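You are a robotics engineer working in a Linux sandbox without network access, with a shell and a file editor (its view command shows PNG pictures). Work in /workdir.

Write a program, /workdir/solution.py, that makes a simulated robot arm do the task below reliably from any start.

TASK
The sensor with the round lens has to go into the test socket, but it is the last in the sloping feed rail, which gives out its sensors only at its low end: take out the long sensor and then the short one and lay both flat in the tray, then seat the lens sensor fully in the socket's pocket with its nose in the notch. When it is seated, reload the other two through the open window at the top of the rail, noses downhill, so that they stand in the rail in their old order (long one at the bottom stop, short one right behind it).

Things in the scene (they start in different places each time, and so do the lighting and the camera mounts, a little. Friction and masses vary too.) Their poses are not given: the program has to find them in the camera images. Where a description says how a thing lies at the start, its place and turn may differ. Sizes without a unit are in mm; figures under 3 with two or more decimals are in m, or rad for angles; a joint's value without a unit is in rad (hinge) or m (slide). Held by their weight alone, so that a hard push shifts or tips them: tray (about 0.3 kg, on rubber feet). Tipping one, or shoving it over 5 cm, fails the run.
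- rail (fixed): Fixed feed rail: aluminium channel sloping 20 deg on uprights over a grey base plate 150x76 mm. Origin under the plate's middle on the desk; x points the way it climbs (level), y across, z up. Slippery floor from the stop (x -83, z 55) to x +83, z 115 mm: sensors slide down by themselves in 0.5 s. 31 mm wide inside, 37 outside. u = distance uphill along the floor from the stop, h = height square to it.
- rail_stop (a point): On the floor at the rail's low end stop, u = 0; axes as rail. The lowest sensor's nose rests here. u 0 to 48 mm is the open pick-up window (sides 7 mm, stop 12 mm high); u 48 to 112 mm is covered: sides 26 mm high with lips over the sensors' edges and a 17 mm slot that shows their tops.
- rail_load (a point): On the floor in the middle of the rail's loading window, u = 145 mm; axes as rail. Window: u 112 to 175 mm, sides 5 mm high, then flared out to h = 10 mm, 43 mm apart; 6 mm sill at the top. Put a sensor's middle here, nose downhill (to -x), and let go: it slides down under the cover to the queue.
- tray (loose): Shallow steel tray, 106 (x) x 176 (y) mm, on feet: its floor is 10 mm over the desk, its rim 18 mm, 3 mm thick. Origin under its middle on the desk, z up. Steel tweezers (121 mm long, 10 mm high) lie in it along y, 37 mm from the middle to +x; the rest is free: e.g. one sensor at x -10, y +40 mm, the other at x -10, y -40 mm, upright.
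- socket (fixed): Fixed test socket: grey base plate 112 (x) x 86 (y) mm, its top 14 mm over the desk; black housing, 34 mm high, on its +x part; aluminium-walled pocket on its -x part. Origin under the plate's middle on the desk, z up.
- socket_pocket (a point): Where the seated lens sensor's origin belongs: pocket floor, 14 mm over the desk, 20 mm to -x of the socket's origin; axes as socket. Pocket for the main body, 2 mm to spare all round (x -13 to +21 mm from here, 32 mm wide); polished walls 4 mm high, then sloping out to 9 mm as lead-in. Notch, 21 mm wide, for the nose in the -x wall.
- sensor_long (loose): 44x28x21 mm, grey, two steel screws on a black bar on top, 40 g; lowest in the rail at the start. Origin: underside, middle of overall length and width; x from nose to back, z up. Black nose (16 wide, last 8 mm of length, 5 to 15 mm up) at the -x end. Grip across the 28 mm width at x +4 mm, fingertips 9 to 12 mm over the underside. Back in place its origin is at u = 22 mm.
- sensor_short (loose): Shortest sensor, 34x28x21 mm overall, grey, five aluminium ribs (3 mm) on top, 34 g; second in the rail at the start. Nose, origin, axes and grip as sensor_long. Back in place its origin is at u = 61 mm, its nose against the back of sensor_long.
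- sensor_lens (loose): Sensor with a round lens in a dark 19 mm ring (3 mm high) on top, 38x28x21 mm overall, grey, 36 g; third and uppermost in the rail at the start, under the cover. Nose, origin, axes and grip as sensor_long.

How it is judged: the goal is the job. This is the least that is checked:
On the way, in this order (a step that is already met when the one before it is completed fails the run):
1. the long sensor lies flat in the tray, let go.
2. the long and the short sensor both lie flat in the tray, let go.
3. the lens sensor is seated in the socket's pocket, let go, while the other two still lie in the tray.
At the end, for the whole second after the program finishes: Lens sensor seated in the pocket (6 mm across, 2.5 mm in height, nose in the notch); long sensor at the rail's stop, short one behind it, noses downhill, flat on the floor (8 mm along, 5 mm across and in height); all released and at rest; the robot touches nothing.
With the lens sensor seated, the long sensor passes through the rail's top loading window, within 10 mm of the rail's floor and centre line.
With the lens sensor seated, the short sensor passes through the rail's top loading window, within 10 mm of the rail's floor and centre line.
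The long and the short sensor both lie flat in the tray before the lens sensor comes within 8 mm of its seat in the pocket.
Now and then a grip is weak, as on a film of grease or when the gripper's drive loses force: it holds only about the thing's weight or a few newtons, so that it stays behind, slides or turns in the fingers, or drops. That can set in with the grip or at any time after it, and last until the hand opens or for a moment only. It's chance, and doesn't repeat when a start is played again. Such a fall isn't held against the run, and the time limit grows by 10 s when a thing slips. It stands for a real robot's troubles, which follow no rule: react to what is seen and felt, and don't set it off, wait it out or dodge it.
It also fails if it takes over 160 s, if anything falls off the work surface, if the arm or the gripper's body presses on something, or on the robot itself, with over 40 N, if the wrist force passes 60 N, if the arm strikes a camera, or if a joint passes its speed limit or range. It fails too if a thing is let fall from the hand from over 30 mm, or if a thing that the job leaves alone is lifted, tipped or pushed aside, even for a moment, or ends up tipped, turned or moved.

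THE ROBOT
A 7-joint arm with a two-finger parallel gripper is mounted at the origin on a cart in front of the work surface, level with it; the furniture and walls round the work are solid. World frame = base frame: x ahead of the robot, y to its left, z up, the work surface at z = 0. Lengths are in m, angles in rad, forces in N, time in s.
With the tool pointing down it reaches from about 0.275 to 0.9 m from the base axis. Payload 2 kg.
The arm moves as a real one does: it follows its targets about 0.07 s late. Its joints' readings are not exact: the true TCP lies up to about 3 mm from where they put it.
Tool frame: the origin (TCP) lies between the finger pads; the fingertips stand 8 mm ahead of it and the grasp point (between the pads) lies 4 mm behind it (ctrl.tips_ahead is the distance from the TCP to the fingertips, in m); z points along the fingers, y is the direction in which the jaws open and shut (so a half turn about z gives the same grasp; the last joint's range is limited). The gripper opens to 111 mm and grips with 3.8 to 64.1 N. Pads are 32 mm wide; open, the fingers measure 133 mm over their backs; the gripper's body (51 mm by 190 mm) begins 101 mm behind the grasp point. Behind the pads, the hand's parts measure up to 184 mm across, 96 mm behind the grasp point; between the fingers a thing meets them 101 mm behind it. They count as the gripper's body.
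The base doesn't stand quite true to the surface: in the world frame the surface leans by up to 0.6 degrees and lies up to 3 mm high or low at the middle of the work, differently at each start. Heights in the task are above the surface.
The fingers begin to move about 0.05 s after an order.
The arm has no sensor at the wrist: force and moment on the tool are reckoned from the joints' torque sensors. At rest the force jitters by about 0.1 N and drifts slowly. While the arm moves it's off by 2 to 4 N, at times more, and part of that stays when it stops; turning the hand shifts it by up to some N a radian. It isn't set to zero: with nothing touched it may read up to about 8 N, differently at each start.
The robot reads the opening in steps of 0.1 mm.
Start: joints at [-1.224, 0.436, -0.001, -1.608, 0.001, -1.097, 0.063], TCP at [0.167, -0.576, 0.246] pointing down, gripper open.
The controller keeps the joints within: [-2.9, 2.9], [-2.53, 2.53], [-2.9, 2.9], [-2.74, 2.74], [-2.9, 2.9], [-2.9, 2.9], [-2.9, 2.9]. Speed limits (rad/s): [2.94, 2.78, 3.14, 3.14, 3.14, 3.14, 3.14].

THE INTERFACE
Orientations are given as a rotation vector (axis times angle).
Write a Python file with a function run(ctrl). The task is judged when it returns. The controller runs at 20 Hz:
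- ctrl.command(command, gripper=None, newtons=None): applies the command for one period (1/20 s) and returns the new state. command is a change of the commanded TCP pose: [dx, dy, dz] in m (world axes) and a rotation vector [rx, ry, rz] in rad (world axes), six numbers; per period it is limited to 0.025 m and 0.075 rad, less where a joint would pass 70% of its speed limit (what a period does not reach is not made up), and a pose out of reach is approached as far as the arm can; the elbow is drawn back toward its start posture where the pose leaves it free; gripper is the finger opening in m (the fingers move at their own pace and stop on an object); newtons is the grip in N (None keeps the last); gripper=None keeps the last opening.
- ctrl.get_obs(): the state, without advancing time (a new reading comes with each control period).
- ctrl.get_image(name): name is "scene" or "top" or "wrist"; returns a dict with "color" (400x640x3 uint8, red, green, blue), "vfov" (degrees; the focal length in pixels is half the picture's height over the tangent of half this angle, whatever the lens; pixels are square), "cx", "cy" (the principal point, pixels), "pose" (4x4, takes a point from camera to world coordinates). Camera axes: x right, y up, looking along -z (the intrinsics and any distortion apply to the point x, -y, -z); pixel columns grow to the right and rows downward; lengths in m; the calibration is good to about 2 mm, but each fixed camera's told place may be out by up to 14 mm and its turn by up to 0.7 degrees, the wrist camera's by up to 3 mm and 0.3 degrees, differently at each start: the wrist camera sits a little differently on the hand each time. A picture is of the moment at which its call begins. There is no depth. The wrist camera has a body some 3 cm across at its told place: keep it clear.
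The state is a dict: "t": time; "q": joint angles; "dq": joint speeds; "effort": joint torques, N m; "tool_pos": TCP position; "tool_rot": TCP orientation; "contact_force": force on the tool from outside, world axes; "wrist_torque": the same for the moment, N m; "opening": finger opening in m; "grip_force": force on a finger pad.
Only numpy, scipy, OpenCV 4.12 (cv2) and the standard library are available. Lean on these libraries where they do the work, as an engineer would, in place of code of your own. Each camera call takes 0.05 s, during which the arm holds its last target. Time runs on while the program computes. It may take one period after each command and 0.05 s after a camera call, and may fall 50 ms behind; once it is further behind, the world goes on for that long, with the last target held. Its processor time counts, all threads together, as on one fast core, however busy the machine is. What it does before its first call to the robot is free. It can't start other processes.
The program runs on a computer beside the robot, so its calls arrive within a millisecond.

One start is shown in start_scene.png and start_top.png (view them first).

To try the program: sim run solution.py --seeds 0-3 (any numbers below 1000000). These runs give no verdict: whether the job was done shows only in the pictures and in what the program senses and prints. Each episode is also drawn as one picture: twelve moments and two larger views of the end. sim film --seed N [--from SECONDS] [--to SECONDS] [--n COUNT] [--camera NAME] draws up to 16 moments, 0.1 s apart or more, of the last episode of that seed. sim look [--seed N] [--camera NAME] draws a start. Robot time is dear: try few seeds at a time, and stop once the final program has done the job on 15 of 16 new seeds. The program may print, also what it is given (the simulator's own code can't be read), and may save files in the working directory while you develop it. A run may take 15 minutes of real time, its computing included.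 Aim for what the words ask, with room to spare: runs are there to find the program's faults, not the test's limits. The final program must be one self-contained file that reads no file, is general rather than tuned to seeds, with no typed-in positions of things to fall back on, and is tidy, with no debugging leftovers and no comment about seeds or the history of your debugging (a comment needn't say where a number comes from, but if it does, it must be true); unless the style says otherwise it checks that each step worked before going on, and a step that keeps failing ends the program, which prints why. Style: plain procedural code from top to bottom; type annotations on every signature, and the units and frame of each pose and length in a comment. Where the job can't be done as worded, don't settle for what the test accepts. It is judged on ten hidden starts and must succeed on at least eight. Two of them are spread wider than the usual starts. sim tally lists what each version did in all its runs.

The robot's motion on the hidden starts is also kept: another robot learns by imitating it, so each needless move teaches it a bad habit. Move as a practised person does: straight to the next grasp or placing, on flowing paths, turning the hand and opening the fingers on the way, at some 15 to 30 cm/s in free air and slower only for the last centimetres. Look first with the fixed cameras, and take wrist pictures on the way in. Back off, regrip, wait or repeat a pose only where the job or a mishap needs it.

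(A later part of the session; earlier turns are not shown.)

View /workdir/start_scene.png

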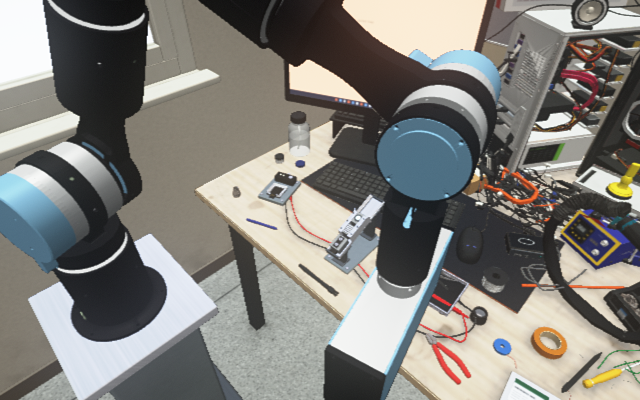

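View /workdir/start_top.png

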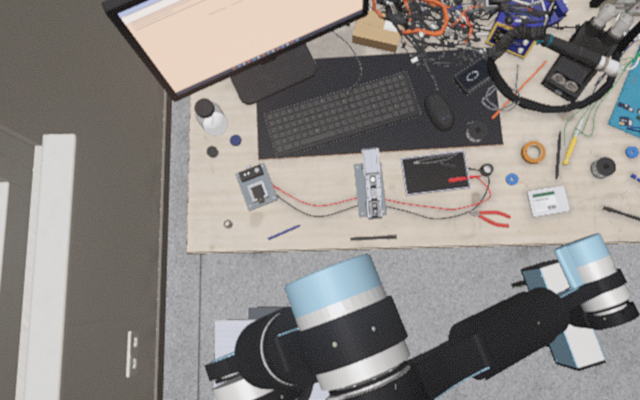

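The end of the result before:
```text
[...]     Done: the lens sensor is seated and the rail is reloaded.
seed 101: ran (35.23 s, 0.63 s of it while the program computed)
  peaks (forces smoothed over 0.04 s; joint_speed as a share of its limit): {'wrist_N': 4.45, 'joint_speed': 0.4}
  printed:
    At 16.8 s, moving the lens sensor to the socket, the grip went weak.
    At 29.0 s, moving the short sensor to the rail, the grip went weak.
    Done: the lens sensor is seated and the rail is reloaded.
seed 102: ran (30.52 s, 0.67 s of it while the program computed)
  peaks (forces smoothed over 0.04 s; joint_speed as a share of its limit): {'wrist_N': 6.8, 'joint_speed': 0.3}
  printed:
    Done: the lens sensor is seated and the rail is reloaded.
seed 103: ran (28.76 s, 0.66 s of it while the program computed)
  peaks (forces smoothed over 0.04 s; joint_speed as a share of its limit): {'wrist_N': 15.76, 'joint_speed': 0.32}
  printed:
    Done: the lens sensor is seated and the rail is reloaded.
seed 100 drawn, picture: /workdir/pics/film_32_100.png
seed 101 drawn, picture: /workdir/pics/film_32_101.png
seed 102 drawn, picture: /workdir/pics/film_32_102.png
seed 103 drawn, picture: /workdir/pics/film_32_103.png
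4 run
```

```bash
cd /workdir && cat > ends.py <<'E'
import sys,glob,cv2,numpy as np,os
rows=[]
for s in sys.argv[1:]:
    f=max(glob.glob(f'pics/film_*_{s}.png'),key=os.path.getmtime);im=cv2.imread(f)[675:].copy();cv2.putText(im,s,(10,50),0,1,(0,255,255),2);rows.append(im[:380])
cv2.imwrite('m.png',np.vstack(rows))
E
python3 ends.py 100 101 102 103
```

View /workdir/m.png

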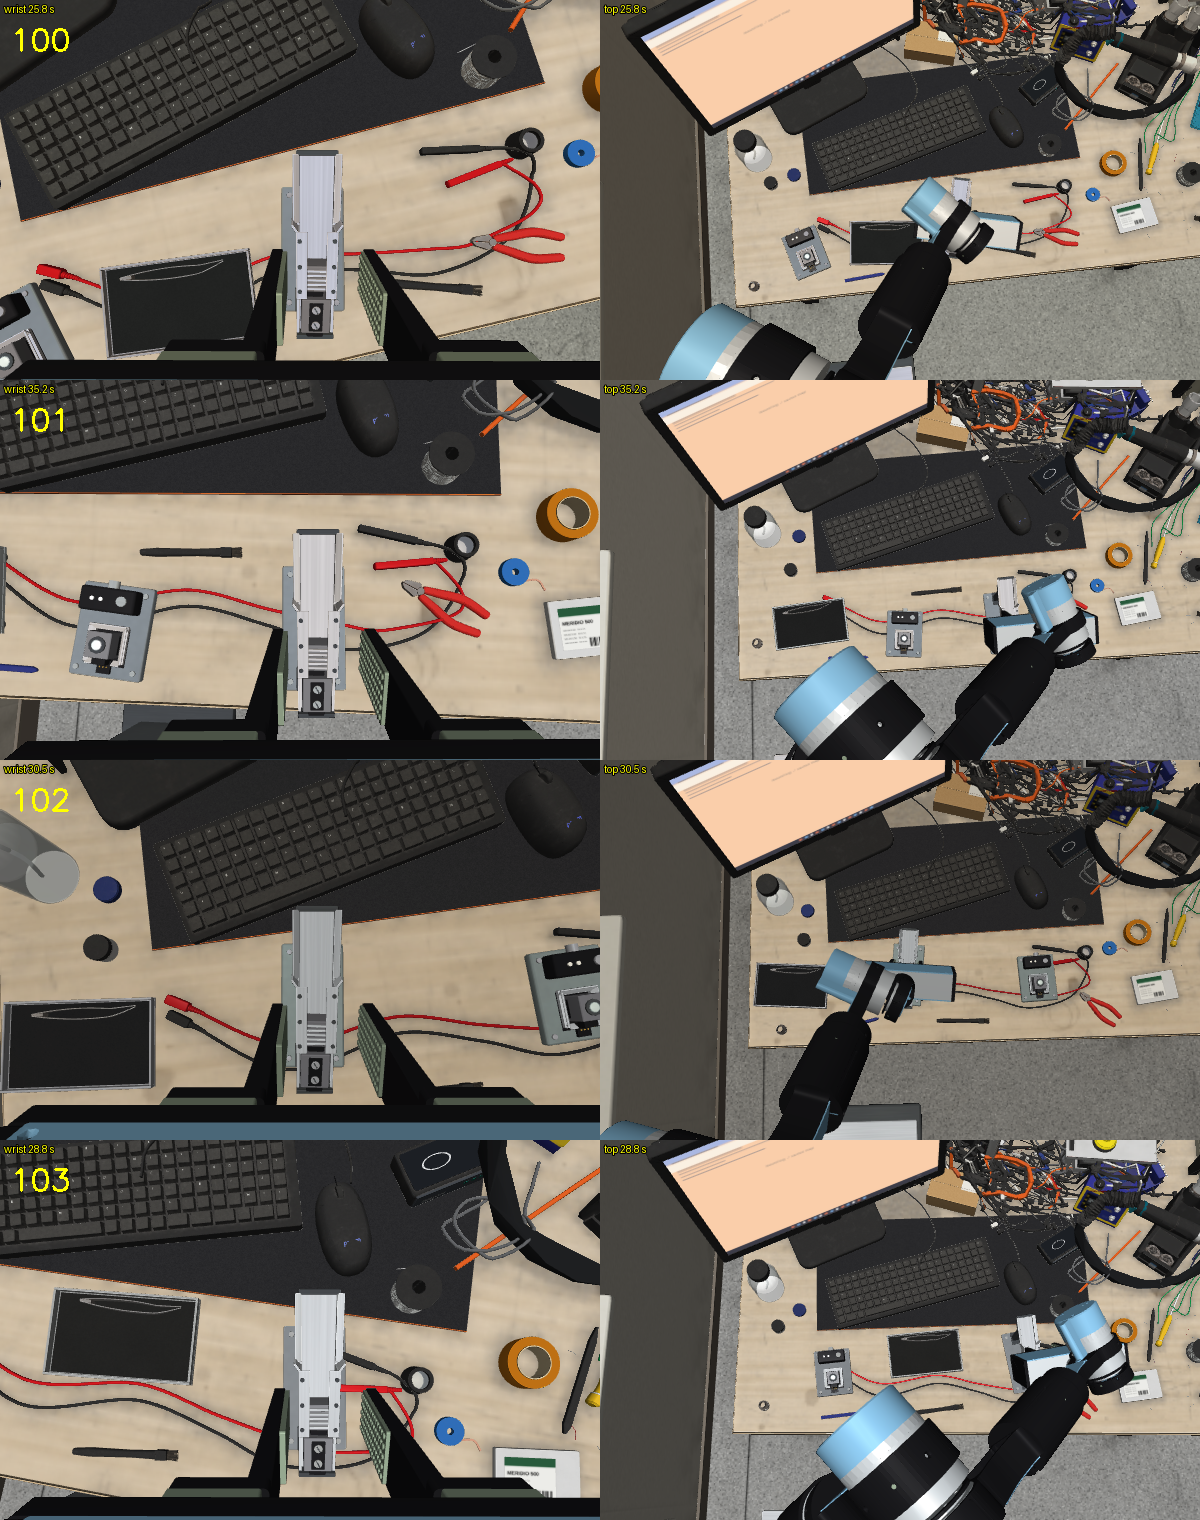

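```bash
cd /workdir && sim run solution.py --seeds 104-107 | tee -a final_runs.txt; python3 ends.py 104 105 106 107
```

View /workdir/m.png

```text
seed 104: ran (30.99 s, 0.69 s of it while the program computed)
  peaks (forces smoothed over 0.04 s; joint_speed as a share of its limit): {'wrist_N': 8.91, 'joint_speed': 0.53}
  printed:
    Done: the lens sensor is seated and the rail is reloaded.
seed 105: ran (29.87 s, 0.67 s of it while the program computed)
  peaks (forces smoothed over 0.04 s; joint_speed as a share of its limit): {'wrist_N': 6.52, 'joint_speed': 0.33}
  printed:
    At 24.4 s, moving the short sensor to the rail, the grip went weak.
    Done: the lens sensor is seated and the rail is reloaded.
seed 106: ran (27.13 s, 0.68 s of it while the program computed)
  peaks (forces smoothed over 0.04 s; joint_speed as a share of its limit): {'wrist_N': 4.26, 'joint_speed': 0.44}
  printed:
    Done: the lens sensor is seated and the rail is reloaded.
seed 107: ran (32.58 s, 0.53 s of it while the program computed)
  peaks (forces smoothed over 0.04 s; joint_speed as a share of its limit): {'wrist_N': 12.15, 'joint_speed': 0.34}
  printed:
    Done: the lens sensor is seated and the rail is reloaded.
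seed 104 drawn, picture: /workdir/pics/film_36_104.png
seed 105 drawn, picture: /workdir/pics/film_36_105.png
seed 106 drawn, picture: /workdir/pics/film_36_106.png
seed 107 drawn, picture: /workdir/pics/film_36_107.png
4 run
```

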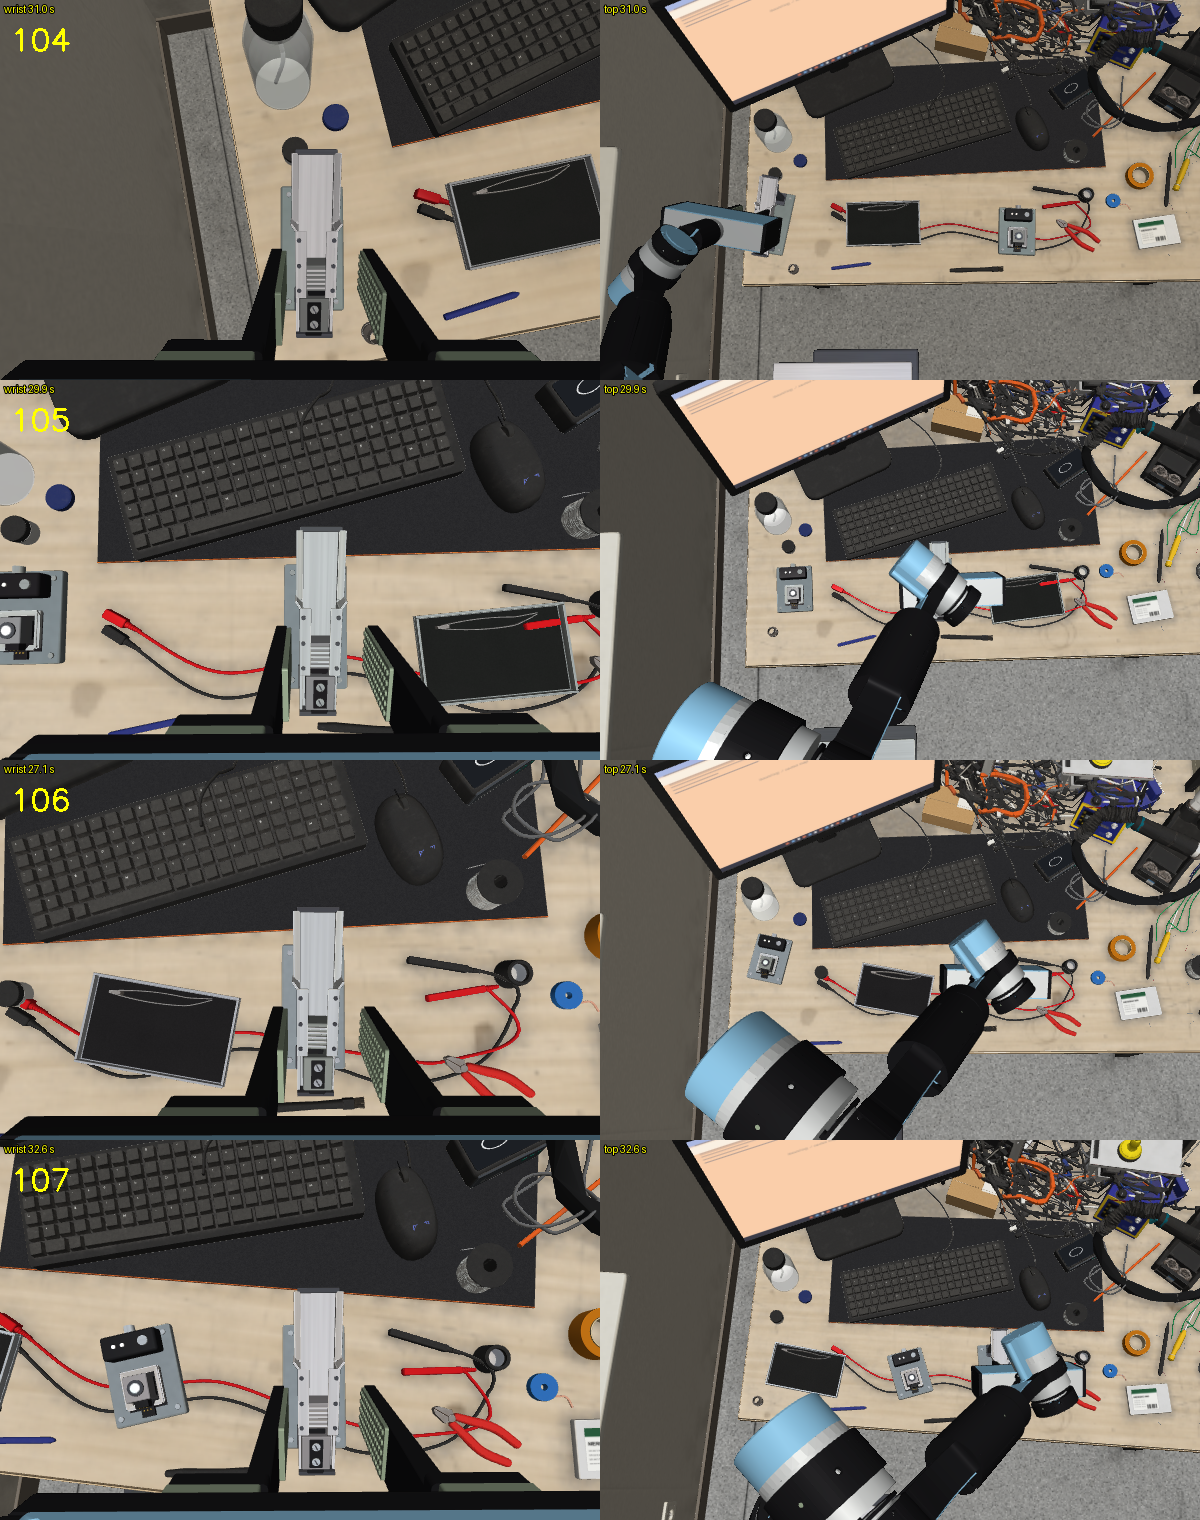

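```bash
cd /workdir && grep -h -B1 peaks all_runs.txt | grep -v '^--' | cut -c1-200 | grep -v ": ran (" | sed 's/.*limit)://' | head -40; sim run solution.py --seeds 108-111 | tee -a final_runs.txt; python3 ends.py 108 109 110 111
```

View /workdir/pics/film_36_104.png

View /workdir/m.png

```text
 {'wrist_N': 5.1, 'joint_speed': 0.61}
 {'wrist_N': 15.48, 'joint_speed': 0.7}
 {'wrist_N': 10.82, 'joint_speed': 0.37}
 {'wrist_N': 16.84, 'joint_speed': 0.3}
 {'wrist_N': 12.79, 'joint_speed': 0.56}
 {'wrist_N': 14.17, 'joint_speed': 0.3}
 {'wrist_N': 17.07, 'joint_speed': 0.44}
seed 3: stopped at 110.12 s: the arm or the gripper's body pressed on something with over 40 N (arm upper2 on window_left_c4) (110.12 s, 15.59 s of it while the program computed)
 {'wrist_N': 19.53, 'joint_speed': 0.47}
 {'wrist_N': 30.59, 'joint_speed': 0.49}
 {'wrist_N': 23.33, 'joint_speed': 0.69}
 {'wrist_N': 3.1, 'joint_speed': 0.33}
 {'wrist_N': 14.72, 'joint_speed': 0.49}
 {'wrist_N': 8.66, 'joint_speed': 0.36}
 {'wrist_N': 5.22, 'joint_speed': 0.38}
 {'wrist_N': 7.44, 'joint_speed': 0.47}
 {'wrist_N': 8.97, 'joint_speed': 0.32}
seed 108: ran (33.77 s, 0.68 s of it while the program computed)
  peaks (forces smoothed over 0.04 s; joint_speed as a share of its limit): {'wrist_N': 4.61, 'joint_speed': 0.32}
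  printed:
    Done: the lens sensor is seated and the rail is reloaded.
seed 109: ran (27.32 s, 0.68 s of it while the program computed)
  peaks (forces smoothed over 0.04 s; joint_speed as a share of its limit): {'wrist_N': 6.63, 'joint_speed': 0.37}
  printed:
    At 17.7 s, moving the long sensor to the rail, the grip went weak.
    Done: the lens sensor is seated and the rail is reloaded.
seed 110: ran (30.18 s, 0.68 s of it while the program computed)
  peaks (forces smoothed over 0.04 s; joint_speed as a share of its limit): {'wrist_N': 7.44, 'joint_speed': 0.46}
  printed:
    At 4.3 s, moving the long sensor to the tray, the grip went weak.
    At 20.3 s, moving the long sensor to the rail, the grip went weak.
    Done: the lens sensor is seated and the rail is reloaded.
seed 111: ran (26.4 s, 0.7 s of it while the program computed)
  peaks (forces smoothed over 0.04 s; joint_speed as a share of its limit): {'wrist_N': 6.6, 'joint_speed': 0.44}
  printed:
    Done: the lens sensor is seated and the rail is reloaded.
seed 108 drawn, picture: /workdir/pics/film_40_108.png
seed 109 drawn, picture: /workdir/pics/film_40_109.png
seed 110 drawn, picture: /workdir/pics/film_40_110.png
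seed 111 drawn, picture: /workdir/pics/film_40_111.png
4 run
```

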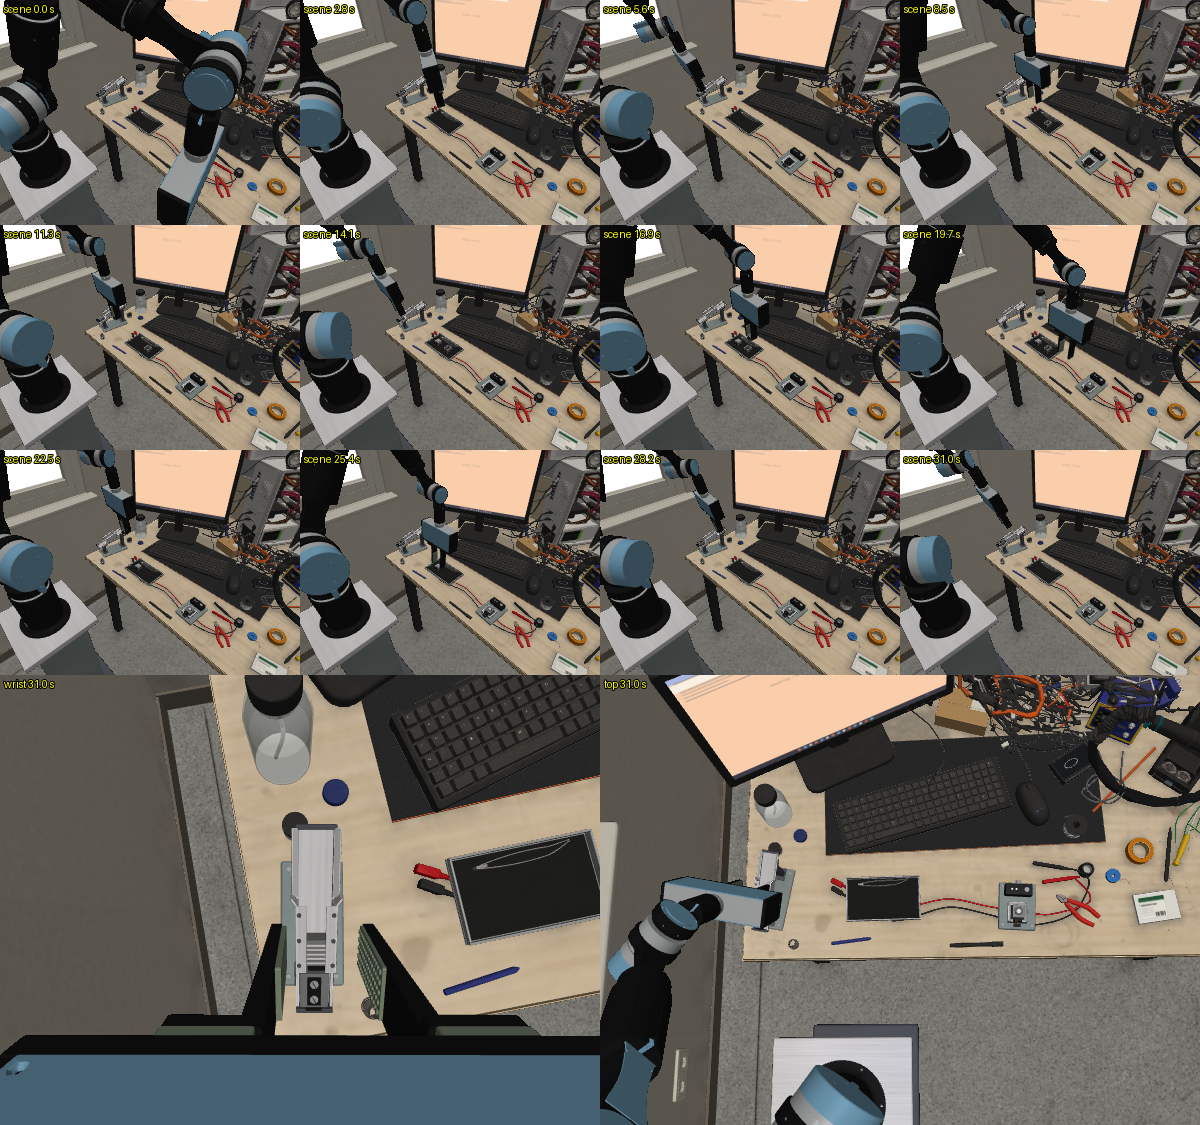

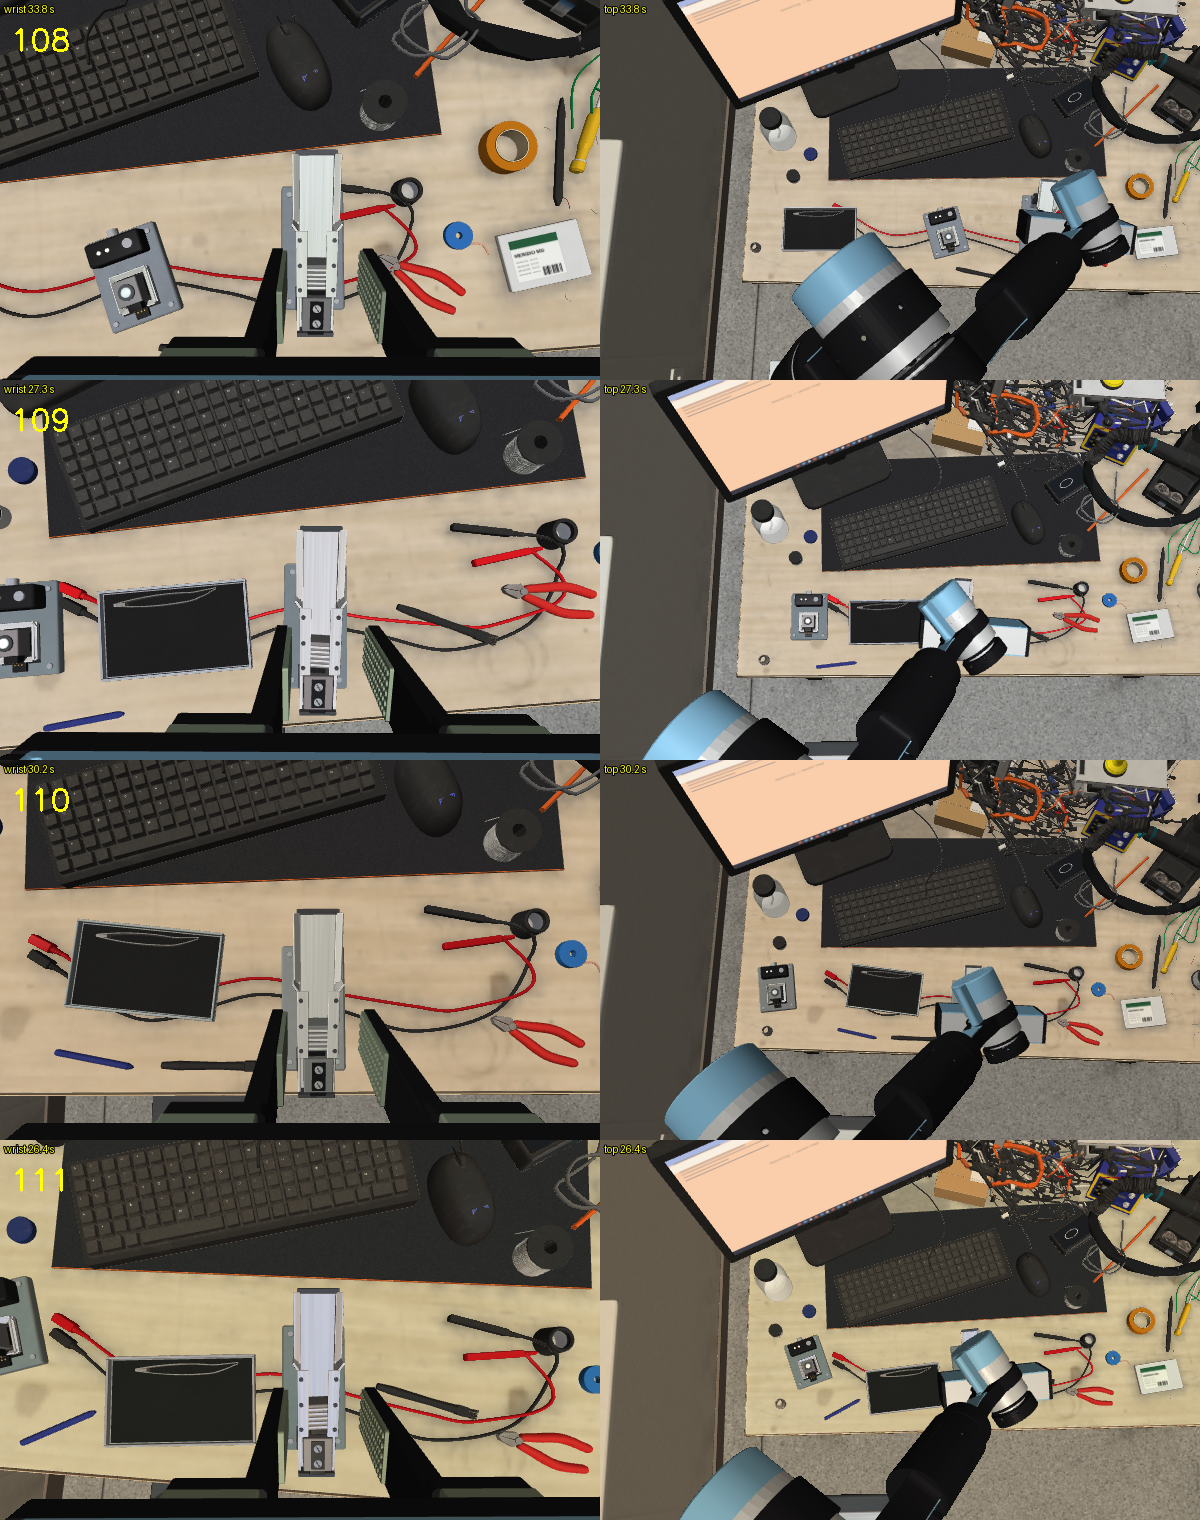

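```bash
cd /workdir && grep -c '^seed .*: ran' final_runs.txt; python3 - <<'E'
import pickle,numpy as np
log,_=pickle.load(open('data/r_221275383.pkl','rb'))
for o,c,g in log:
    if 10.35<o['t']<11.9: print(round(o['t'],2),g,round(o['opening']*1e3,1),round(o['grip_force'],1),(np.array(o['tool_pos'])*1e3).round(1))
E
sim run solution.py --seeds 112-115 | tee -a final_runs.txt; python3 ends.py 112 113 114 115; sim tally | tail -4
```

View /workdir/m.png

```text
12
10.39 0.0 41.7 0.0 [ 374.1 -406.7   79.9]
10.44 0.0 30.1 0.0 [ 374.  -406.7   79.9]
10.49 0.0 27.9 12.0 [ 374.  -406.7   79.8]
10.54 0.0 27.9 12.0 [ 374.  -406.7   79.8]
10.64 0.0 27.9 9.0 [ 373.9 -406.8   79.8]
10.69 0.0 27.9 4.0 [ 373.6 -406.7   80. ]
10.74 0.0 27.9 3.6 [ 373.1 -405.8   81.2]
10.79 0.0 27.9 3.6 [ 373.1 -405.8   82.5]
10.84 0.0 27.9 3.6 [ 373.2 -406.2   82.8]
10.89 0.0 27.9 3.6 [ 373.2 -406.9   82.4]
10.94 0.047938 27.9 3.6 [ 373.1 -407.3   81.7]
10.99 0.047938 34.3 0.0 [ 373.  -407.2   81. ]
11.04 0.047938 42.9 0.0 [ 373.  -407.    80.6]
11.14 0.048 47.3 0.0 [ 373.1 -406.8   80.5]
11.24 0.048 47.9 0.0 [ 373.4 -406.9   80.4]
11.29 0.048 47.9 0.0 [ 373.5 -407.    80.1]
11.34 0.048 47.9 0.0 [ 373.6 -407.1   79.7]
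11.39 0.0 47.9 0.0 [ 373.6 -407.1   79.3]
11.44 0.0 41.7 0.0 [ 373.5 -407.1   79.1]
11.49 0.0 30.1 0.0 [ 373.5 -407.    79. ]
11.54 0.0 27.9 12.0 [ 373.5 -407.    79. ]
11.59 0.0 27.9 12.0 [ 373.5 -407.    79. ]
11.69 0.0 27.9 12.0 [ 373.5 -407.    79. ]
11.74 0.0 27.9 12.0 [ 373.3 -406.9   79.4]
11.79 0.0 27.9 12.0 [ 372.8 -405.8   81. ]
11.84 0.0 27.9 12.0 [ 371.7 -405.7   84.4]
11.89 0.0 27.9 12.0 [ 369.9 -405.1   89.3]
seed 112: ran (31.07 s, 0.68 s of it while the program computed)
  peaks (forces smoothed over 0.04 s; joint_speed as a share of its limit): {'wrist_N': 9.03, 'joint_speed': 0.57}
  printed:
    At 10.5 s, moving the short sensor to the tray, the grip went weak.
    Done: the lens sensor is seated and the rail is reloaded.
seed 113: ran (29.67 s, 0.68 s of it while the program computed)
  peaks (forces smoothed over 0.04 s; joint_speed as a share of its limit): {'wrist_N': 6.91, 'joint_speed': 0.37}
  printed:
    Done: the lens sensor is seated and the rail is reloaded.
seed 114: ran (28.72 s, 0.67 s of it while the program computed)
  peaks (forces smoothed over 0.04 s; joint_speed as a share of its limit): {'wrist_N': 13.0, 'joint_speed': 0.37}
  printed:
    Done: the lens sensor is seated and the rail is reloaded.
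seed 115: ran (30.48 s, 0.68 s of it while the program computed)
  peaks (forces smoothed over 0.04 s; joint_speed as a share of its limit): {'wrist_N': 6.02, 'joint_speed': 0.52}
  printed:
    Done: the lens sensor is seated and the rail is reloaded.
seed 112 drawn, picture: /workdir/pics/film_44_112.png
seed 113 drawn, picture: /workdir/pics/film_44_113.png
seed 114 drawn, picture: /workdir/pics/film_44_114.png
seed 115 drawn, picture: /workdir/pics/film_44_115.png
4 run
version 13, dev.py: 1 runs, on seeds 6; peak wrist force 3 N, highest fall 3 mm, largest shift of a thing to be left alone 0 mm
version 14, dev.py: 1 runs, on seeds 6; peak wrist force 15 N, highest fall 82 mm, largest shift of a thing to be left alone 0 mm
version 15, dev.py: 4 runs, on seeds 30-33; peak wrist force 9 N, highest fall 3 mm, largest shift of a thing to be left alone 0 mm
version 16, solution.py as it stands: 16 runs, on seeds 100-115; peak wrist force 16 N, highest fall 3 mm, largest shift of a thing to be left alone 0 mm
```

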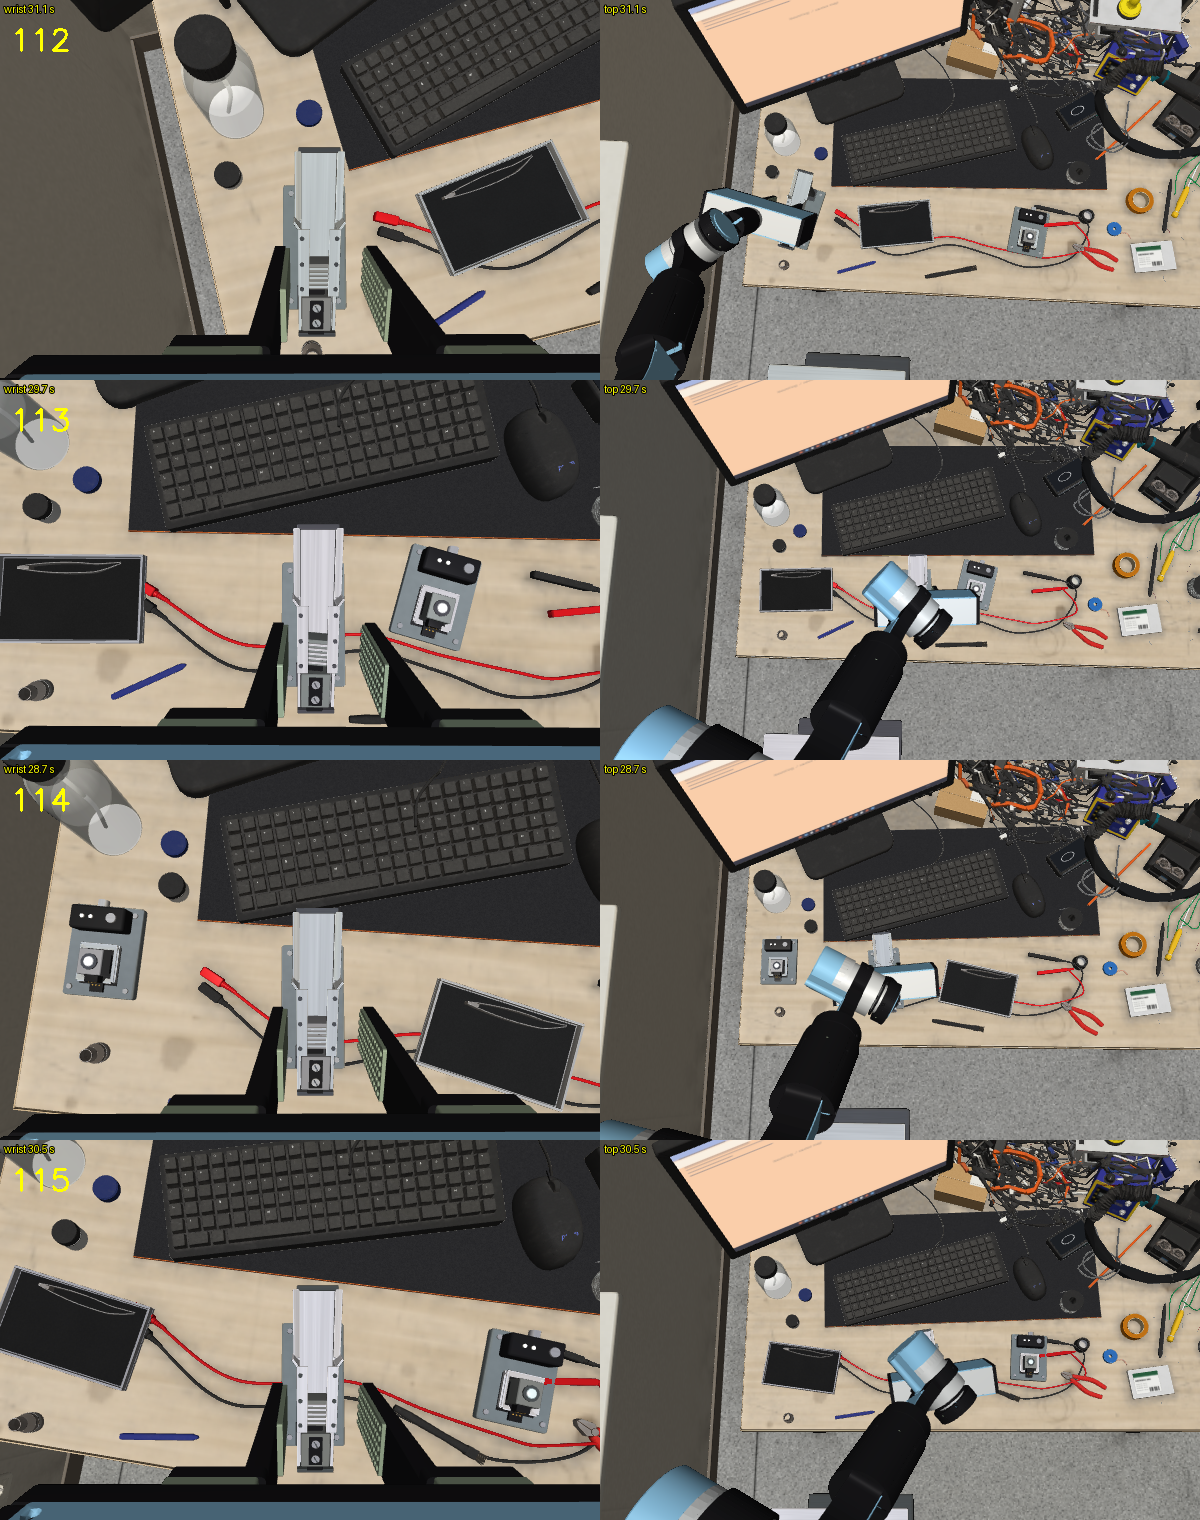

